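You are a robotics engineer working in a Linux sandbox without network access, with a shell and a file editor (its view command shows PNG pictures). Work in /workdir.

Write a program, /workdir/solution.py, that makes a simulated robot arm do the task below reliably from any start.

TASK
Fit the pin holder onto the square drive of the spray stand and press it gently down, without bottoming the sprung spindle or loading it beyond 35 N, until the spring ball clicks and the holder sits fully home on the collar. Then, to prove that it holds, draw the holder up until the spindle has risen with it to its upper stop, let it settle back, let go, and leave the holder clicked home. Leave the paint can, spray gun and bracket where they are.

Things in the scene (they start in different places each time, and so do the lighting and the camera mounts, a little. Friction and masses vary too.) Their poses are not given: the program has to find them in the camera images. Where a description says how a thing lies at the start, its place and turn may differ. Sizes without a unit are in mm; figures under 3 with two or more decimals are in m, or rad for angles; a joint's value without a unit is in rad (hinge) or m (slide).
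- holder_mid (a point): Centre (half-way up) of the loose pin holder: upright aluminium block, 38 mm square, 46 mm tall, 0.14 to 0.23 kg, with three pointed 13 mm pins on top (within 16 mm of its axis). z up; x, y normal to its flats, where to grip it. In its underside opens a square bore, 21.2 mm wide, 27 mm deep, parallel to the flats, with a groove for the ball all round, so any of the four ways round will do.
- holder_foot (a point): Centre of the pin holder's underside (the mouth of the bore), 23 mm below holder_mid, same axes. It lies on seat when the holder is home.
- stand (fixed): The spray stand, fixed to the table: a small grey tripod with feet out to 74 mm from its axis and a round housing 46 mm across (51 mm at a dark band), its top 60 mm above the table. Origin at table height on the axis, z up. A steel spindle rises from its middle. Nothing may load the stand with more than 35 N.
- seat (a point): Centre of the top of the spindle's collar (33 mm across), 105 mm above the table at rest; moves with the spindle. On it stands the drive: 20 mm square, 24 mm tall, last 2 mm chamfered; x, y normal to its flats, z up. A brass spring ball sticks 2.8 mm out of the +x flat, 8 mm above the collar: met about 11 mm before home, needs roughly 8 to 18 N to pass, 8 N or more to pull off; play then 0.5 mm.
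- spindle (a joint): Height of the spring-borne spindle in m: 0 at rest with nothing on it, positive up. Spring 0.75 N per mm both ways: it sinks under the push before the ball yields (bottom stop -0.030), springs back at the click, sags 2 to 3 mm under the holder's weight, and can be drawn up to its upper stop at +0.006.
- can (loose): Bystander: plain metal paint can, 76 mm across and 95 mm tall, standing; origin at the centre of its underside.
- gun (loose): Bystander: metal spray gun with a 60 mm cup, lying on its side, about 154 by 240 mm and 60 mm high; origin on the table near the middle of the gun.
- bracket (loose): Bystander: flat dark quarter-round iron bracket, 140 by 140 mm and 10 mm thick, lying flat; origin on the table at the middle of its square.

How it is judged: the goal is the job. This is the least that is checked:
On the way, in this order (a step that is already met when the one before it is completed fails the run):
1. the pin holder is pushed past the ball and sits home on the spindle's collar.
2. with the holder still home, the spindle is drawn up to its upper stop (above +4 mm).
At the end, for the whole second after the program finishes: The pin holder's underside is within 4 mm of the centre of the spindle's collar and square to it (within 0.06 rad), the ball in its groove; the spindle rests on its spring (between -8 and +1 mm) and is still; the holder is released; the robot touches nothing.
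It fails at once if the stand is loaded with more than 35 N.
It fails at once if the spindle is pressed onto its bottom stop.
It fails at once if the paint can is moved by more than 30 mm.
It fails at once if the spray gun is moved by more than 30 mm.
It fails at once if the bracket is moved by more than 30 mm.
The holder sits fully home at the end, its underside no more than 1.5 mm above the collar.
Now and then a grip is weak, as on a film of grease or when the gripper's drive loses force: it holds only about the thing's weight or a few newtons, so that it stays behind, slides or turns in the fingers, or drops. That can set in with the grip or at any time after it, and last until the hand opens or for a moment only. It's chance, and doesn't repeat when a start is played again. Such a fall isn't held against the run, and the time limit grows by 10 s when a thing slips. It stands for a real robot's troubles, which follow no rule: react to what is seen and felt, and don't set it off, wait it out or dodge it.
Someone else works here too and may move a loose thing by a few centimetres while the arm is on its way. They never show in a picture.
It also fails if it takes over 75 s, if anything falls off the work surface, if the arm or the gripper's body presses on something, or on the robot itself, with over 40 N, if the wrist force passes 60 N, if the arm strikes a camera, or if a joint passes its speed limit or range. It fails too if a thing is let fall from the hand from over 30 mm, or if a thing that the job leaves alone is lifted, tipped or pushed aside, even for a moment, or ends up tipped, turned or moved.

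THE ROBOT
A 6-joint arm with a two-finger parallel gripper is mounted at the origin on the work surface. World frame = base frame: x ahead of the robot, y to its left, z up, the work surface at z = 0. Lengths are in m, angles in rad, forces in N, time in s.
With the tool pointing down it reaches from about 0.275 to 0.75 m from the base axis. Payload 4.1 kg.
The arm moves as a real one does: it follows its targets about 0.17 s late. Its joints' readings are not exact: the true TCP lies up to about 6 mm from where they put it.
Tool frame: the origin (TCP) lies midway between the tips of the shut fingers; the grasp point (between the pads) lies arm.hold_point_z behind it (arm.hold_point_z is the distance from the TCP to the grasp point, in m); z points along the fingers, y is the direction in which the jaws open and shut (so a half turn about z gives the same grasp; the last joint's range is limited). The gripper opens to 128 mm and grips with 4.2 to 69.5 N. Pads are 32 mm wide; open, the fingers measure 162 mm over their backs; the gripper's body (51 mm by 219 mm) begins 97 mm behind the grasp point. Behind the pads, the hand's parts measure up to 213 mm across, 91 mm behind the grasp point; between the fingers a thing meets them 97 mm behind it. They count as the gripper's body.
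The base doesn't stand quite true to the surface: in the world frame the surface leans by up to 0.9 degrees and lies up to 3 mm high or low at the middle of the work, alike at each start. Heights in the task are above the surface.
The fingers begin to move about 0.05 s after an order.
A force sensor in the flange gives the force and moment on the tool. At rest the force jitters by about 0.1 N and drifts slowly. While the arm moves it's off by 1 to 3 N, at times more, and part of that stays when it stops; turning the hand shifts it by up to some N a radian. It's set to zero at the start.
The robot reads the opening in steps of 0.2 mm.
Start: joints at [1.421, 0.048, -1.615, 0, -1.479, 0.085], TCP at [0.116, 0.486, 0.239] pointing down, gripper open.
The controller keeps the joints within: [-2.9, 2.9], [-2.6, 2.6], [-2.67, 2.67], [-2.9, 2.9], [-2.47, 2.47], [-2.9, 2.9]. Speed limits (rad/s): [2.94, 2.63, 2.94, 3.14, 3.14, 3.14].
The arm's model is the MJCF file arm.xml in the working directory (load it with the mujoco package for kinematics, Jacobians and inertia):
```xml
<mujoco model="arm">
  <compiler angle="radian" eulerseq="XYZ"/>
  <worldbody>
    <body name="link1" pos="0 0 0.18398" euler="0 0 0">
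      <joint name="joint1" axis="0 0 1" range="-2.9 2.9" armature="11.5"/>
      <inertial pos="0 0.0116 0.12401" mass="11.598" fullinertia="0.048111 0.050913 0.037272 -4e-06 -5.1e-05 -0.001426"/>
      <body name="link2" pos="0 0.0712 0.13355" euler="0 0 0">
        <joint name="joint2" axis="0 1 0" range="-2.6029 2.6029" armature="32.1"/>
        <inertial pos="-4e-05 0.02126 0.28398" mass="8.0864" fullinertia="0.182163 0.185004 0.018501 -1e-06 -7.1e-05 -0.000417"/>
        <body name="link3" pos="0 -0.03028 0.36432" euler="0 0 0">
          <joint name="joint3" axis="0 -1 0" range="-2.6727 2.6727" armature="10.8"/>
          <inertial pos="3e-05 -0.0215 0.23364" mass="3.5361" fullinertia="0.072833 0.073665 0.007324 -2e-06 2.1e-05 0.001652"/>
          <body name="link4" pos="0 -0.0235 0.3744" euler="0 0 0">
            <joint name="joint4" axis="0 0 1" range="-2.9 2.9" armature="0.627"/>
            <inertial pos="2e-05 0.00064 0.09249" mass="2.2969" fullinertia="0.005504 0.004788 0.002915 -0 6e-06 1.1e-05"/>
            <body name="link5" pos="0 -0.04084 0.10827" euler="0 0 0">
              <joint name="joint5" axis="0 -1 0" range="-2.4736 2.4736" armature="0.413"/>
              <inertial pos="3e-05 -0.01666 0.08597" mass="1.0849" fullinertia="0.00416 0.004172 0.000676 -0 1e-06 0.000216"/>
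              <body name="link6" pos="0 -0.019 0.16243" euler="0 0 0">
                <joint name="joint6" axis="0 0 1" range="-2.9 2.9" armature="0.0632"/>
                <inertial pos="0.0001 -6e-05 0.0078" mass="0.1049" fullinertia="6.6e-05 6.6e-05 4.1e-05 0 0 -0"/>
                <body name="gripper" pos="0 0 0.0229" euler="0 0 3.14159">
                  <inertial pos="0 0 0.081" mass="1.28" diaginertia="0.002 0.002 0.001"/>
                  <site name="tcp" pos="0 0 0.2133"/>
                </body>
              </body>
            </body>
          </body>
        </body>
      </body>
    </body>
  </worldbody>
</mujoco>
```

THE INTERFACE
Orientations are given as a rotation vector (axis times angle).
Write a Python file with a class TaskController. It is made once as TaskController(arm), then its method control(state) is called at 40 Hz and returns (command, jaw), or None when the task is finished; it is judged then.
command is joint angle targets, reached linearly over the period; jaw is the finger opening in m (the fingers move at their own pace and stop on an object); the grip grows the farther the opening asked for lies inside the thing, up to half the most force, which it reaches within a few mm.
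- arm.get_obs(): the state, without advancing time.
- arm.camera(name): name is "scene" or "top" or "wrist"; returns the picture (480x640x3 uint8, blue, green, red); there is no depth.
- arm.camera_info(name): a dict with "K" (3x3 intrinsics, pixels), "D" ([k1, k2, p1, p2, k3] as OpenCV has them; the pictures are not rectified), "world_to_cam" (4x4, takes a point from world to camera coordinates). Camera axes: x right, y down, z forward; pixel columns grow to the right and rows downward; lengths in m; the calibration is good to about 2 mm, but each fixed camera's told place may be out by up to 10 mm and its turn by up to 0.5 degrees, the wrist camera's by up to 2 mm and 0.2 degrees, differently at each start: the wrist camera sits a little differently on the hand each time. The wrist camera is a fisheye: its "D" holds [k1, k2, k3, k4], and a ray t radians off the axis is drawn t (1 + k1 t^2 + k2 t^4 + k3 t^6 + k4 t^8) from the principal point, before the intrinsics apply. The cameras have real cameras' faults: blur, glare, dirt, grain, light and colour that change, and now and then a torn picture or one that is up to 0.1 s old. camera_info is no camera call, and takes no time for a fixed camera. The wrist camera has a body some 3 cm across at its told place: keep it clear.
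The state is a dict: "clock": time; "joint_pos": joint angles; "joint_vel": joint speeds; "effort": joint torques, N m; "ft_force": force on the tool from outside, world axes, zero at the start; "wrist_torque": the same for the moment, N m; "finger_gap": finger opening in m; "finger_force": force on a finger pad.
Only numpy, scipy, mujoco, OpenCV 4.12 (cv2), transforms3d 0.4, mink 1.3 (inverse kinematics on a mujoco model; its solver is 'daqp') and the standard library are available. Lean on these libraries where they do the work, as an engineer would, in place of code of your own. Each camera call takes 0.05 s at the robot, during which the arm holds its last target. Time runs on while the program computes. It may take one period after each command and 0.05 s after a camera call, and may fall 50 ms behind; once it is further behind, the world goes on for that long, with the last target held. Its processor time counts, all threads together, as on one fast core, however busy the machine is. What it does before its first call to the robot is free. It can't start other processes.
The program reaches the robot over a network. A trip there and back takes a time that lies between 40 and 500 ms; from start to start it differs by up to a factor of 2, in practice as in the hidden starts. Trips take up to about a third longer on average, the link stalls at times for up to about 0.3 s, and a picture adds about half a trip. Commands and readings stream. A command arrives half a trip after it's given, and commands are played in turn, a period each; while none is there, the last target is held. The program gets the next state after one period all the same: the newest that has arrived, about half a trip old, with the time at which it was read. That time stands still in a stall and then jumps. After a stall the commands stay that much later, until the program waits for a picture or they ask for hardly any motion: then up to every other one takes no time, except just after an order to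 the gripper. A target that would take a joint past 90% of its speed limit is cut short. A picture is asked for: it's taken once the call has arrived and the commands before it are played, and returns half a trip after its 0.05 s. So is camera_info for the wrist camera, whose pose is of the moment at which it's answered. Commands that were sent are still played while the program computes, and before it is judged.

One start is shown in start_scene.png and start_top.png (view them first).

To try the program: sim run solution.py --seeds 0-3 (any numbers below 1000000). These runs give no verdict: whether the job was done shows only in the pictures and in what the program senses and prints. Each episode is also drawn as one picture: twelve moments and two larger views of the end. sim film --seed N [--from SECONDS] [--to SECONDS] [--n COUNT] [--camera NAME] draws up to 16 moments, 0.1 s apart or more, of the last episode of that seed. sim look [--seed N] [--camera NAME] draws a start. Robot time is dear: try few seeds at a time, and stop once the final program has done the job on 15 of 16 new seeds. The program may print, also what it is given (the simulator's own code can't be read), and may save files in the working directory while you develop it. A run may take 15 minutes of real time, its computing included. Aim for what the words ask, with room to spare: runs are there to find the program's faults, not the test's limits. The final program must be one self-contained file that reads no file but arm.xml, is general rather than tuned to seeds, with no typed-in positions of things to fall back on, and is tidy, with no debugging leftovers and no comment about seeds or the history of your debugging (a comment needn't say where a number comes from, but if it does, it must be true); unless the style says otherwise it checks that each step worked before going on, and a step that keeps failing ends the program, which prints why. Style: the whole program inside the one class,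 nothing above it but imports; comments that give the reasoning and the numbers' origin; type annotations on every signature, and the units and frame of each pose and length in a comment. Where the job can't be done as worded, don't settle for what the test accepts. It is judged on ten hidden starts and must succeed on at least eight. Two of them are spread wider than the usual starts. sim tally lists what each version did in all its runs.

View /workdir/start_scene.png

View /workdir/start_top.png

```bash
cd /workdir; ls -la; cat arm.xml | head -5; sim --help; sim run --help; sim look --help; sim film --help; nproc; python -V
```

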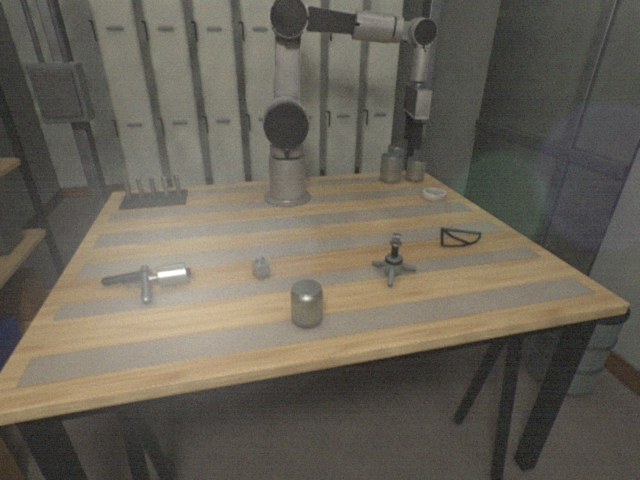

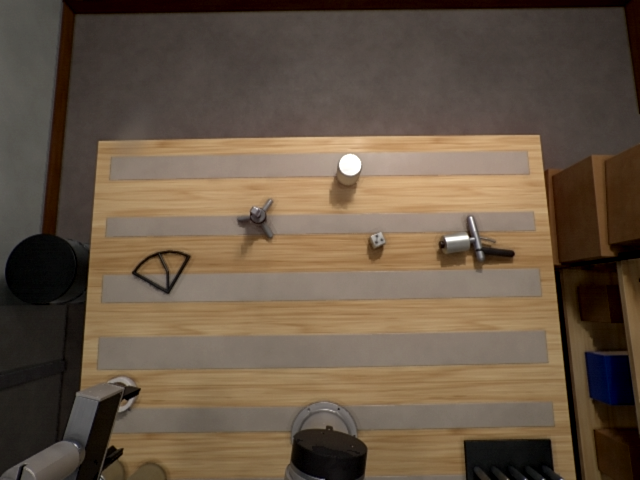

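```text
total 792
drwxr-xr-x  3 agent agent   4096 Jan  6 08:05 .
drwxr-xr-x 23 root  root    4096 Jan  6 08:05 ..
-rw-r--r--  1 agent agent   2093 Jan  1  1970 arm.xml
drwxr-xr-x  2 agent agent   4096 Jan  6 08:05 pics
-rw-r--r--  1 agent agent 472143 Jan  1  1970 start_scene.png
-rw-r--r--  1 agent agent 318576 Jan  1  1970 start_top.png
<mujoco model="arm">
  <compiler angle="radian" eulerseq="XYZ"/>
  <worldbody>
    <body name="link1" pos="0 0 0.18398" euler="0 0 0">
      <joint name="joint1" axis="0 0 1" range="-2.9 2.9" armature="11.5"/>
usage: sim [-h] {run,look,film,tally} ...

positional arguments:
  {run,look,film,tally}

options:
  -h, --help            show this help message and exit
usage: sim run [-h] [--seeds SEEDS] [--film] program

positional arguments:
  program

options:
  -h, --help     show this help message and exit
  --seeds SEEDS
  --film
usage: sim look [-h] [--seed SEED] [--camera CAMERA]

options:
  -h, --help       show this help message and exit
  --seed SEED
  --camera CAMERA
usage: sim film [-h] [--seed SEED] [--from START] [--to STOP] [--n N]
                [--camera CAMERA]

options:
  -h, --help       show this help message and exit
  --seed SEED
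  --from START
  --to STOP
  --n N
  --camera CAMERA
4
Python 3.13.15
```

```bash
cd /workdir; for s in 1 2 3 4 5 6 7 8; do sim look --seed $s --camera top; done; sim look --seed 1 --camera wrist; sim look --seed 2; ls pics; sim tally
```

```text
picture: /workdir/pics/look_1.png
picture: /workdir/pics/look_2.png
picture: /workdir/pics/look_3.png
picture: /workdir/pics/look_4.png
picture: /workdir/pics/look_5.png
picture: /workdir/pics/look_6.png
picture: /workdir/pics/look_7.png
picture: /workdir/pics/look_8.png
picture: /workdir/pics/look_9.png
picture: /workdir/pics/look_10.png
look_1.png
look_10.png
look_2.png
look_3.png
look_4.png
look_5.png
look_6.png
look_7.png
look_8.png
look_9.png
no runs yet
```

```bash
cd /workdir; python -c "
import cv2,numpy as np
im=[cv2.imread(f'pics/look_{i}.png') for i in range(1,11)]
print([i.shape for i in im])
cv2.imwrite('m.png',np.vstack([np.hstack(im[i:i+3]) for i in (0,3,6)]))"
```

View /workdir/m.png

```text
[(480, 640, 3), (480, 640, 3), (480, 640, 3), (480, 640, 3), (480, 640, 3), (480, 640, 3), (480, 640, 3), (480, 640, 3), (480, 640, 3), (480, 640, 3)]
```

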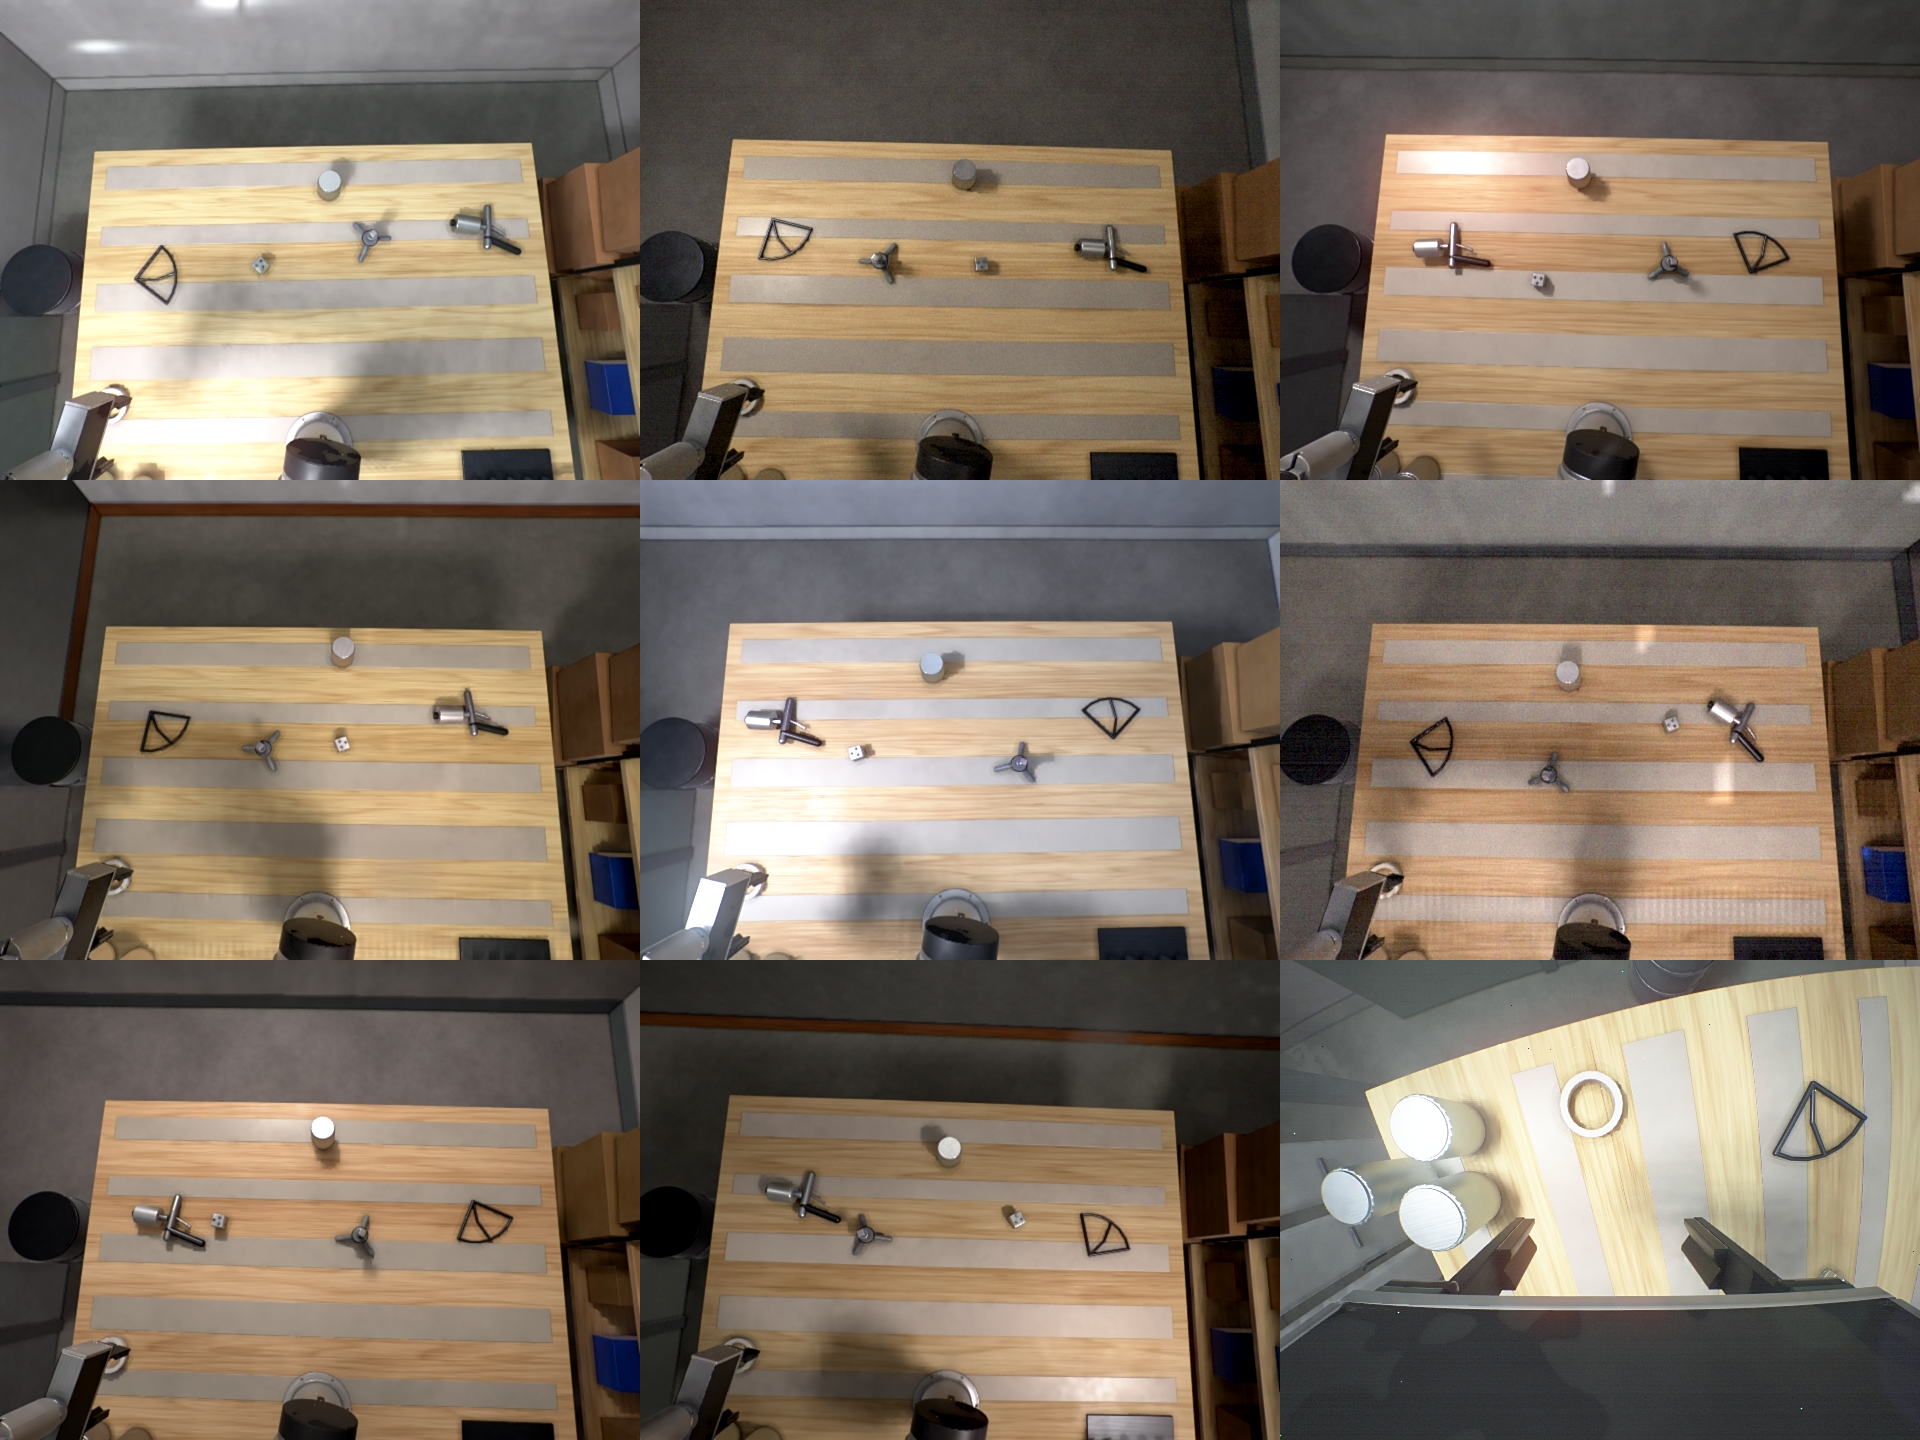

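```bash
cd /workdir; mkdir -p d; cat > probe.py <<'E'
import numpy as np, cv2, pickle, time, mujoco
np.set_printoptions(precision=4,suppress=True,linewidth=150)
class TaskController:
    def __init__(s,arm):
        s.arm=arm; print(dir(arm), arm.hold_point_z); s.n=0
        o=arm.get_obs(); print(o)
        D={}
        for c in ('top','scene','wrist'):
            i=arm.camera_info(c); D[c]=(arm.camera(c),i); print(c,i,arm.get_obs()['clock'])
        m=mujoco.MjModel.from_xml_path('arm.xml'); d=mujoco.MjData(m); d.qpos[:]=o['joint_pos']; mujoco.mj_forward(m,d)
        T=np.eye(4);T[:3,:3]=d.site_xmat[0].reshape(3,3);T[:3,3]=d.site_xpos[0]
        print(T); print(np.linalg.inv(T)@np.linalg.inv(D['wrist'][1]['world_to_cam']))
        pickle.dump(D,open(f'd/p_{time.time():.0f}_{np.random.randint(1000)}.pkl','wb'))
        s.q=o['joint_pos']
    def control(s,st):
        s.n+=1; print(s.n,round(st['clock'],3),end='; ')
        if s.n>15: return None
        return s.q,0.128
E
sim run probe.py --seeds 1-2; ls d pics
```

```text
seed 1: ran (2.6 s)
  peaks (forces smoothed over 0.04 s; joint_speed as a share of its limit): {'wrist_N': 0.04, 'joint_speed': 0.0}
  printed:
    ['Unreachable', '__class__', '__delattr__', '__dict__', '__dir__', '__doc__', '__eq__', '__format__', '__ge__', '__getattribute__', '__getstate__', '__gt__', '__hash__', '__init__', '__init_subclass__', '__le__', '__lt__', '__module__', '__ne__', '__new__', '__reduce__', '__reduce_ex__', '__repr__', '__setattr__', '__sizeof__', '__str__', '__subclasshook__', '__weakref__', 'camera', 'camera_info', 'get_obs', 'hold_point_z'] 0.0115
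    {'clock': 0.0, 'joint_pos': array([ 1.4209,  0.0486, -1.6145,  0.0001, -1.4789,  0.0849]), 'joint_vel': array([-0.0003,  0.0005, -0.0016, -0.0003,  0.0028,  0.0016]), 'effort': array([ -0.0683, -33.0985,  32.1317,  -1.4335,   0.0383,   0.01  ]), 'ft_force': array([0., 0., 0.]), 'wrist_torque': array([0.0147, 0.0098, 0.0055]), 'finger_force': 0.0, 'finger_gap': 0.128528}
    top {'K': array([[390.11,   0.  , 318.37],
           [  0.  , 389.63, 241.48],
           [  0.  ,   0.  ,   1.  ]]), 'D': array([-0.0535,  0.0622,  0.    ,  0.0009, -0.0204]), 'world_to_cam': array([[-0.0198, -0.9997, -0.0156,  0.0141],
           [-0.9838,  0.0222, -0.1777,  0.6001],
           [ 0.1779,  0.0119, -0.984 ,  1.1472],
           [ 0.    ,  0.    ,  0.    ,  1.    ]])} 0.1833
    scene {'K': array([[393.61,   0.  , 317.26],
           [  0.  , 393.09, 241.02],
           [  0.  ,   0.  ,   1.  ]]), 'D': array([-0.0497,  0.0598, -0.0006,  0.0012, -0.021 ]), 'world_to_cam': array([[ 0.288 ,  0.9575,  0.018 , -0.1754],
           [ 0.4431, -0.1166, -0.8889, -0.1924],
           [-0.849 ,  0.2639, -0.4578,  1.6532],
           [ 0.    ,  0.    ,  0.    ,  1.    ]])} 0.425
    wrist {'K': array([[237.05,   0.  , 319.5 ],
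           [  0.  , 237.6 , 239.5 ],
           [  0.  ,   0.  ,   1.  ]]), 'D': array([0.3497, 0.0012, 0.    , 0.    ]), 'world_to_cam': array([[ 0.9726, -0.2326, -0.0013,  0.0106],
           [-0.2239, -0.9376,  0.266 ,  0.4474],
           [-0.0631, -0.2584, -0.964 ,  0.5714],
           [ 0.    ,  0.    ,  0.    ,  1.    ]])} 0.7917
    [[ 0.2327  0.9726 -0.0001  0.1163]
     [ 0.9726 -0.2327 -0.0004  0.4862]
     [-0.0004 -0.     -1.      0.2383]
     [ 0.      0.      0.      1.    ]]
    [[ 0.     -0.9641 -0.2655  0.0832]
     [ 1.      0.0003 -0.0012 -0.01  ]
     [ 0.0013 -0.2655  0.9641 -0.1936]
     [ 0.      0.      0.      1.    ]]
    1 0.792; 2 0.817; 3 0.833; 4 0.867; 5 0.892; 6 0.917; 7 0.942; 8 0.967; 9 0.992; 10 1.017; 11 1.033; 12 1.067; 13 1.092; 14 1.117; 15 1.133; 16 1.158; 
seed 2: ran (2.42 s)
  peaks (forces smoothed over 0.04 s; joint_speed as a share of its limit): {'wrist_N': 0.04, 'joint_speed': 0.0}
  printed:
    ['Unreachable', '__class__', '__delattr__', '__dict__', '__dir__', '__doc__', '__eq__', '__format__', '__ge__', '__getattribute__', '__getstate__', '__gt__', '__hash__', '__init__', '__init_subclass__', '__le__', '__lt__', '__module__', '__ne__', '__new__', '__reduce__', '__reduce_ex__', '__repr__', '__setattr__', '__sizeof__', '__str__', '__subclasshook__', '__weakref__', 'camera', 'camera_info', 'get_obs', 'hold_point_z'] 0.0115
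    {'clock': 0.0, 'joint_pos': array([ 1.421 ,  0.0486, -1.6145,  0.0001, -1.479 ,  0.0849]), 'joint_vel': array([-0.0005, -0.0006,  0.0011,  0.0004,  0.002 , -0.0013]), 'effort': array([ -0.0706, -33.1079,  32.126 ,  -1.4353,   0.0275,  -0.0076]), 'ft_force': array([0., 0., 0.]), 'wrist_torque': array([-0.0002,  0.0021,  0.0016]), 'finger_force': 0.0, 'finger_gap': 0.128528}
    top {'K': array([[390.11,   0.  , 318.37],
           [  0.  , 389.63, 241.48],
           [  0.  ,   0.  ,   1.  ]]), 'D': array([-0.0535,  0.0622,  0.    ,  0.0009, -0.0204]), 'world_to_cam': array([[ 0.0138, -0.9997,  0.0179, -0.0257],
           [-0.9845, -0.0167, -0.1748,  0.613 ],
           [ 0.175 , -0.0152, -0.9844,  1.1559],
           [ 0.    ,  0.    ,  0.    ,  1.    ]])} 0.1417
    scene {'K': array([[393.61,   0.  , 317.26],
           [  0.  , 393.09, 241.02],
           [  0.  ,   0.  ,   1.  ]]), 'D': array([-0.0497,  0.0598, -0.0006,  0.0012, -0.021 ]), 'world_to_cam': array([[ 0.2554,  0.9668, -0.0101, -0.1377],
           [ 0.4595, -0.1305, -0.8786, -0.2089],
           [-0.8507,  0.2197, -0.4775,  1.6712],
           [ 0.    ,  0.    ,  0.    ,  1.    ]])} 0.3417
    wrist {'K': array([[237.05,   0.  , 319.5 ],
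           [  0.  , 237.6 , 239.5 ],
           [  0.  ,   0.  ,   1.  ]]), 'D': array([0.3497, 0.0012, 0.    , 0.    ]), 'world_to_cam': array([[ 0.9726, -0.2326, -0.0013,  0.0106],
           [-0.2239, -0.9376,  0.266 ,  0.4474],
           [-0.0631, -0.2584, -0.964 ,  0.5714],
           [ 0.    ,  0.    ,  0.    ,  1.    ]])} 0.6333
    [[ 0.2326  0.9726 -0.0002  0.1163]
     [ 0.9726 -0.2326 -0.0004  0.4862]
     [-0.0005 -0.0001 -1.      0.2383]
     [ 0.      0.      0.      1.    ]]
    [[-0.     -0.9641 -0.2655  0.0832]
     [ 1.      0.0003 -0.0012 -0.01  ]
     [ 0.0013 -0.2655  0.9641 -0.1936]
     [ 0.      0.      0.      1.    ]]
    1 0.633; 2 0.658; 3 0.683; 4 0.708; 5 0.733; 6 0.758; 7 0.783; 8 0.808; 9 0.833; 10 0.858; 11 0.883; 12 0.908; 13 0.933; 14 0.958; 15 0.983; 16 1.017; 
seed 1 drawn, picture: /workdir/pics/film_2_1.png
seed 2 drawn, picture: /workdir/pics/film_2_2.png
2 run
d:
p_1799222865_455.pkl
p_1799222865_789.pkl

pics:
film_2_1.png
film_2_2.png
look_1.png
look_10.png
look_2.png
look_3.png
look_4.png
look_5.png
look_6.png
look_7.png
look_8.png
look_9.png
```

```bash
cd /workdir; mkdir -p looks; for s in $(seq 1 60); do p=$(sim look --seed $s --camera top | awk '{print $2}'); mv $p looks/top_$s.png; done; python -c "
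import cv2,numpy as np
im=[cv2.imread(f'looks/top_{i}.png')[130:330,80:560] for i in range(9,41)]
cv2.imwrite('m.png',np.vstack([np.hstack(im[i:i+4]) for i in range(0,32,4)]))"
```

View /workdir/m.png

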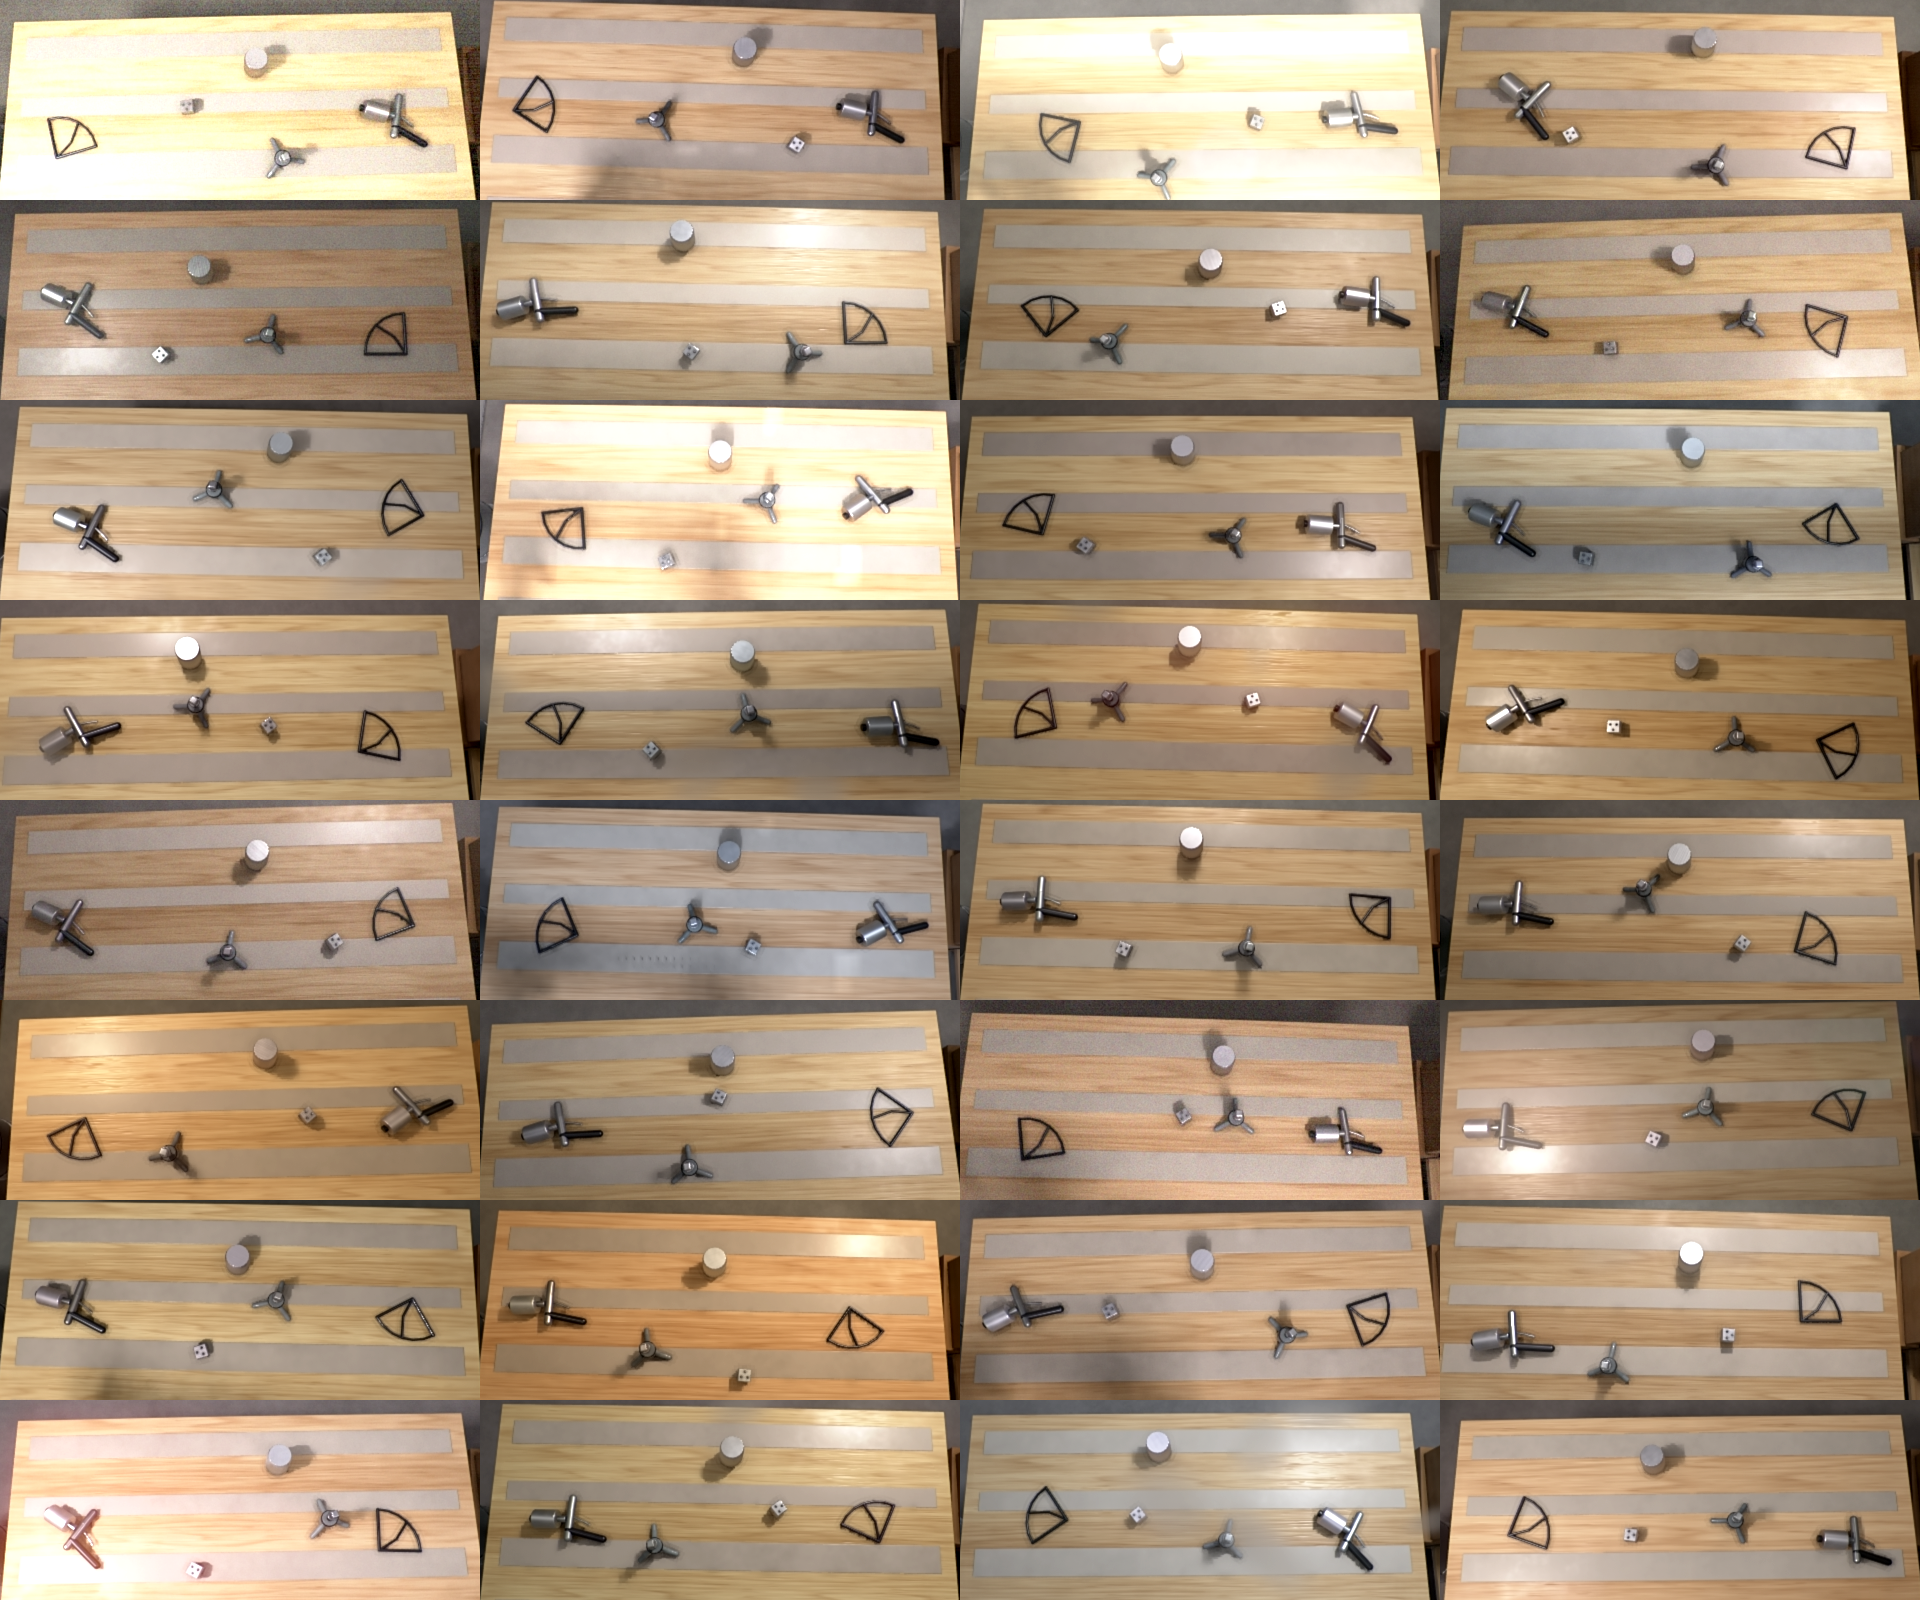

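```bash
cd /workdir; cat > coarse.py <<'E'
import cv2,numpy as np,pickle,glob
from scipy import ndimage as ndi
RES=0.002
def plan(img,info,z,x0=0.22,x1=0.80,yw=0.56):
    xs=np.arange(x0,x1,RES); ys=np.arange(-yw,yw,RES)
    X,Y=np.meshgrid(xs,ys,indexing='ij')
    P=np.stack([X,Y,np.full_like(X,z)],-1).reshape(-1,3)
    T=info['world_to_cam']; C=P@T[:3,:3].T+T[:3,3]
    x=C[:,0]/C[:,2];y=C[:,1]/C[:,2];k1,k2,p1,p2,k3=info['D'];r=x*x+y*y
    f=1+r*(k1+r*(k2+r*k3));K=info['K']
    u=K[0,0]*(x*f+2*p1*x*y+p2*(r+2*x*x))+K[0,2];v=K[1,1]*(y*f+p1*(r+2*y*y)+2*p2*x*y)+K[1,2]
    return cv2.remap(img,u.reshape(X.shape).astype('f4'),v.reshape(X.shape).astype('f4'),cv2.INTER_CUBIC,borderMode=cv2.BORDER_REPLICATE),xs,ys
if __name__=='__main__':
    o=[]
    for f in sorted(glob.glob('d/p_*')):
        D=pickle.load(open(f,'rb')); p,xs,ys=plan(*D['top'],0.046); o.append(cv2.resize(p,None,fx=3,fy=3,interpolation=cv2.INTER_CUBIC))
    cv2.imwrite('m.png',np.vstack(o))
E
python coarse.py
```

View /workdir/m.png

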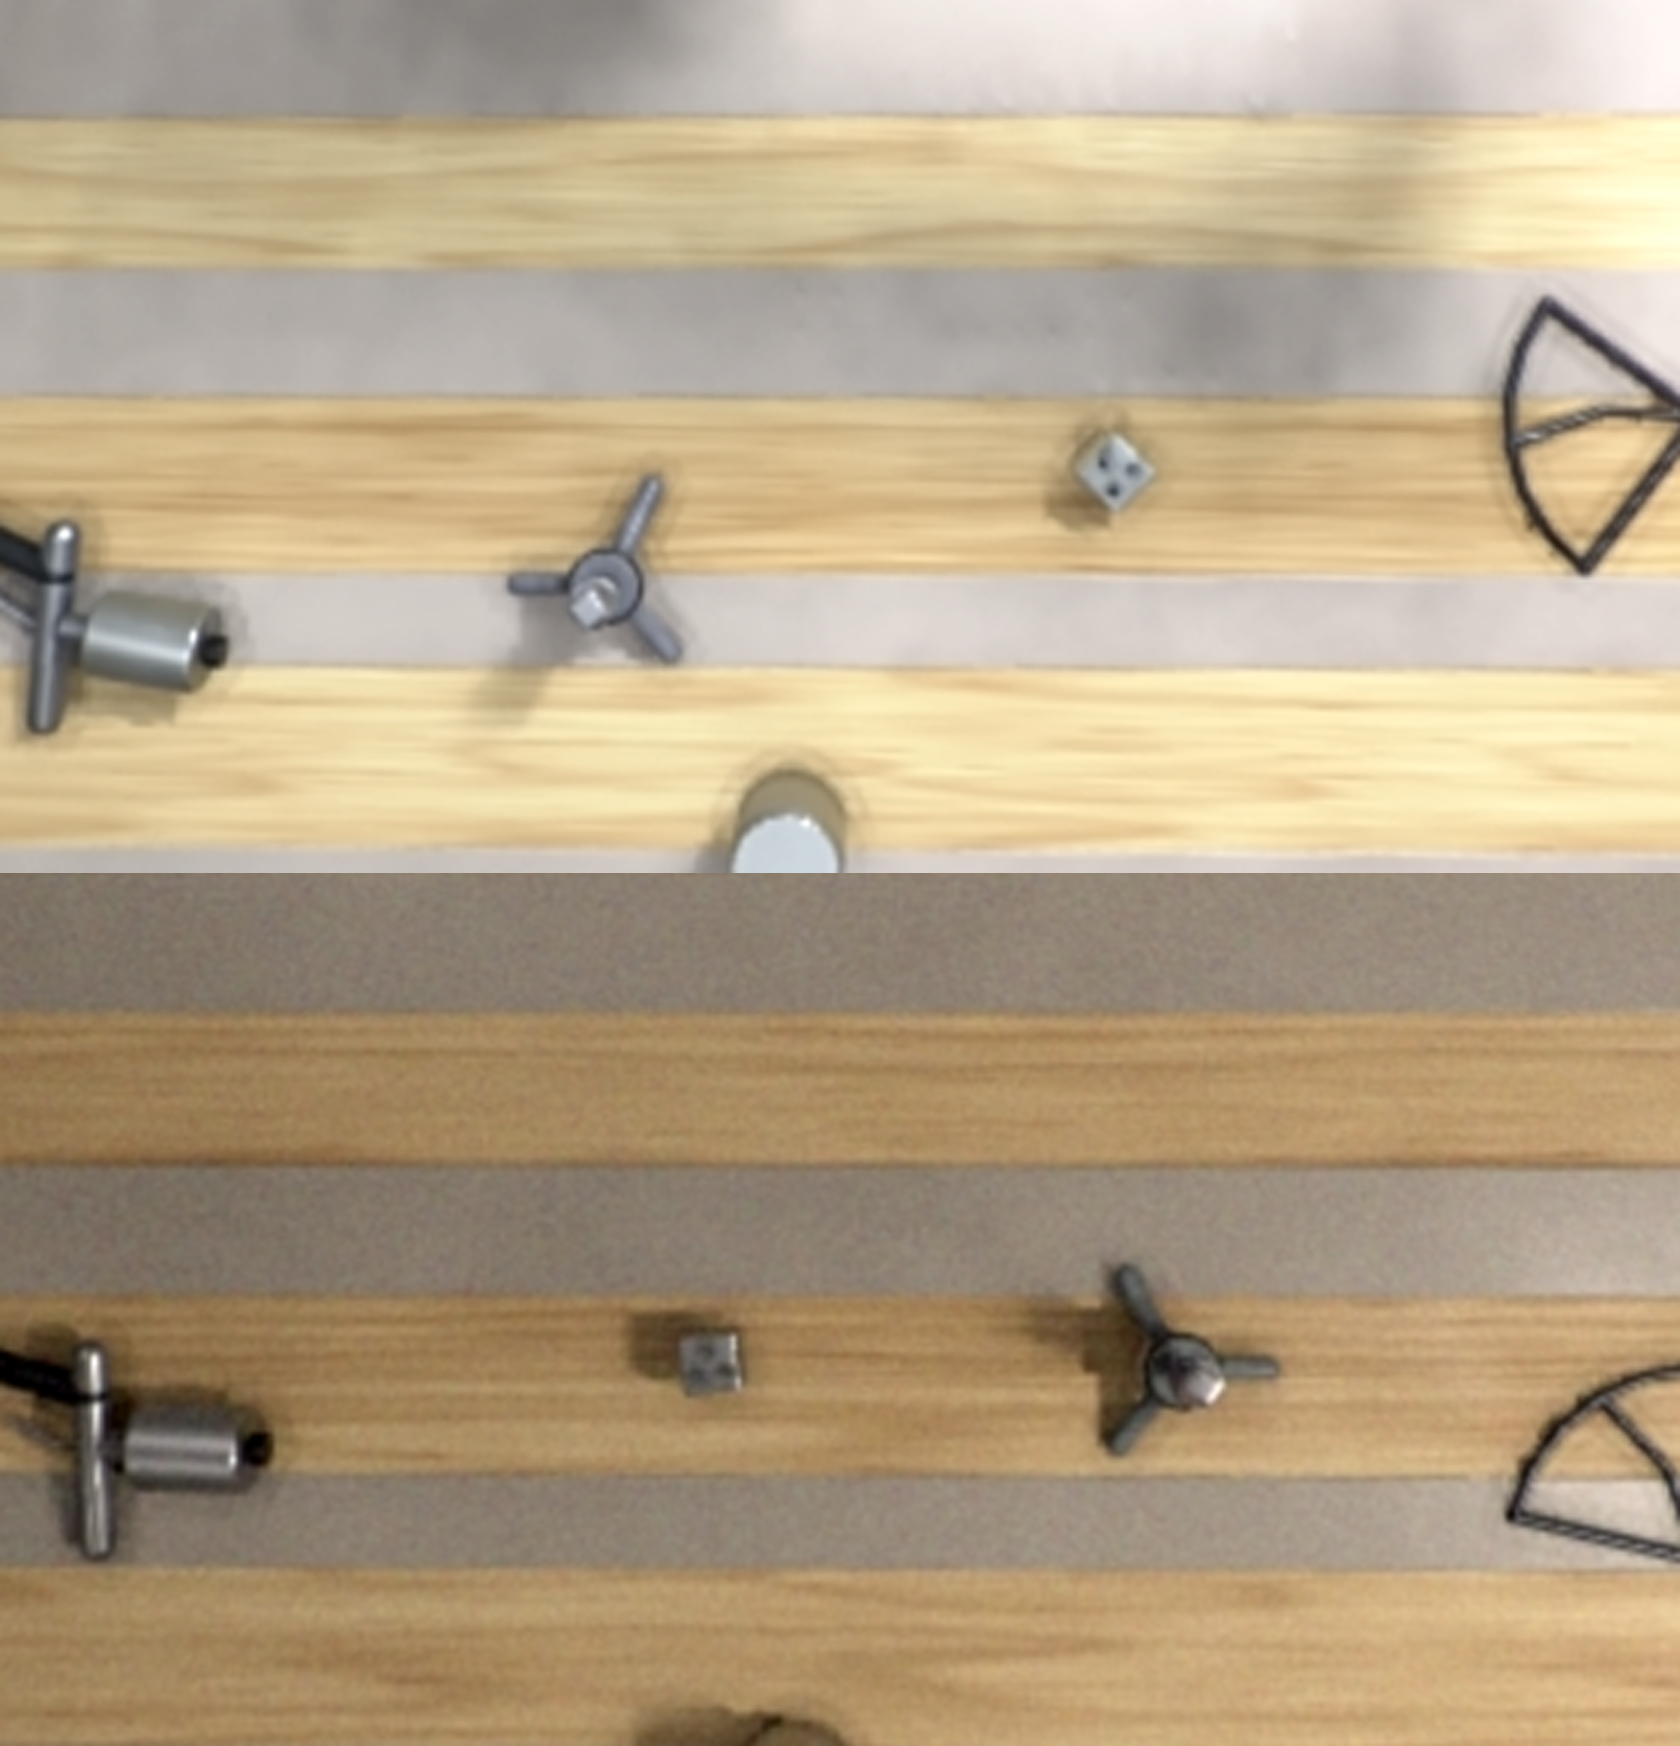

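```bash
cd /workdir; cat > c2.py <<'E'
import cv2,numpy as np,pickle,glob,time,sys
from coarse import plan,RES
def shifted(a,dx,dy,pad):
    i=pad+int(round(dx/RES));j=pad+int(round(dy/RES))
    return a[i:a.shape[0]-2*pad+i,j:a.shape[1]-2*pad+j]
def peaks(s,n=3):
    s=s.copy();o=[]
    for _ in range(n):
        i,j=np.unravel_index(s.argmax(),s.shape);o.append((i,j,s[i,j]));cv2.circle(s,(int(j),int(i)),25,-9,-1)
    return o
def stand(p):
    g=cv2.GaussianBlur(np.log(p[...,1:].mean(2).astype('f4')+10),(0,0),1.2)
    pad=45;G=cv2.copyMakeBorder(g,*[pad]*4,cv2.BORDER_REPLICATE)
    legs=[]
    for a in np.radians(np.arange(0,360,7.5)):
        c,s=np.cos(a),np.sin(a)
        m=lambda off:sum(shifted(G,r*c-off*s,r*s+off*c,pad) for r in (.040,.048,.056,.064))/4
        mid=m(0); l,r=m(.016)-mid,m(-.016)-mid
        legs.append(.5*np.minimum(l,r)+.25*(l+r))
    legs=np.array(legs).reshape(3,16,*g.shape)
    return legs.min(0).max(0)
def holder(p):
    g=np.log(p.astype('f4')+10)
    L=g.mean(2); 
    ch=cv2.GaussianBlur(g[...,2]-g[...,0],(0,0),1.5)
    pad=25;B=lambda a:cv2.copyMakeBorder(a,*[pad]*4,cv2.BORDER_REPLICATE)
    dog=B(cv2.GaussianBlur(L,(0,0),3.)-cv2.GaussianBlur(L,(0,0),1.2))
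    Ls=cv2.GaussianBlur(L,(0,0),1.)
    gr=[(cv2.Sobel(a,-1,0,1)/8,cv2.Sobel(a,-1,1,0)/8) for a in (Ls,ch)]
    e=np.sqrt(sum(a*a+b*b for a,b in gr))
    ey=np.sqrt(sum(b*b for a,b in gr))
    best=None
    Lp=B(Ls)
    pins=[]
    for a in np.radians(np.arange(0,360,15)):
        d=lambda r,b:shifted(Lp,r*np.cos(b),r*np.sin(b),pad)
        pins.append((d(.0115,a+1.047)+d(.0115,a-1.047)+d(0,0))/3-d(.0115,a))
    pins=np.array(pins).reshape(3,8,*L.shape); pins=(pins.min(0)).max(0)
    sq=[]
    for a in np.radians(np.arange(0,90,11.25)):
        sides=[]
        for b in a+np.arange(4)*np.pi/2:
            c,s=np.cos(b),np.sin(b)
            if len(sides)<2: 
                E=[B(c*gx+s*gy) for gx,gy in gr]; 
                if len(sides)==0:E0=E
                else:E1=E
            E=(E0,E1)[len(sides)%2]
            sides.append(np.sqrt(sum((sum(shifted(x,.019*c-t*s,.019*s+t*c,pad) for t in (-.013,-.0045,.0045,.013))/4)**2 for x in E)))
        sq.append(np.prod(np.array(sides)+.003,0)**.25)
    sq=np.max(sq,0)
    k=np.zeros((61,61),'f4');cv2.circle(k,(30,30),24,1,8);k/=k.sum()
    clutter=cv2.filter2D(ey**2,-1,k)**.5
    return np.sqrt(cv2.dilate(np.maximum(pins,0),np.ones((3,3)))*sq)/(clutter+.015),pins,sq
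if __name__=='__main__':
    info=pickle.load(open(sorted(glob.glob('d/p_*'))[0],'rb'))['top'][1]
    o=[];rat=[]
    for s in range(1,61):
        img=cv2.imread(f'looks/top_{s}.png');t=time.time()
        p,xs,ys=plan(img,info,.03,.25,.8,.5); a=peaks(stand(p)); t1=time.time(); H=holder(p); b=peaks(H[0])
        print(s,np.round([a[0][2],a[1][2],b[0][2],b[1][2]],2),'S',np.round([xs[a[0][0]],ys[a[0][1]]],2),'H',np.round([xs[b[0][0]],ys[b[0][1]]],2),round(t1-t,2),round(time.time()-t1,2))
        cv2.circle(p,(int(a[0][1]),int(a[0][0])),40,(0,0,255),2);cv2.circle(p,(int(b[0][1]),int(b[0][0])),20,(255,0,0),2);cv2.circle(p,(int(b[1][1]),int(b[1][0])),20,(0,255,0),1)
        o.append(cv2.resize(p,None,fx=.62,fy=.62,interpolation=cv2.INTER_AREA))
    cv2.imwrite('m.png',np.vstack([np.hstack(o[i:i+6]) for i in range(0,60,6)]))
E
python c2.py
```

View /workdir/m.png

```text
Traceback (most recent call last):
  File "/workdir/c2.py", line 60, in <module>
    p,xs,ys=plan(img,info,.03,.25,.8,.5); a=peaks(stand(p)); t1=time.time(); H=holder(p); b=peaks(H[0])
                                                                               ~~~~~~^^^
  File "/workdir/c2.py", line 48, in holder
    E=(E0,E1)[len(sides)%2]
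          ^^
UnboundLocalError: cannot access local variable 'E1' where it is not associated with a value
```

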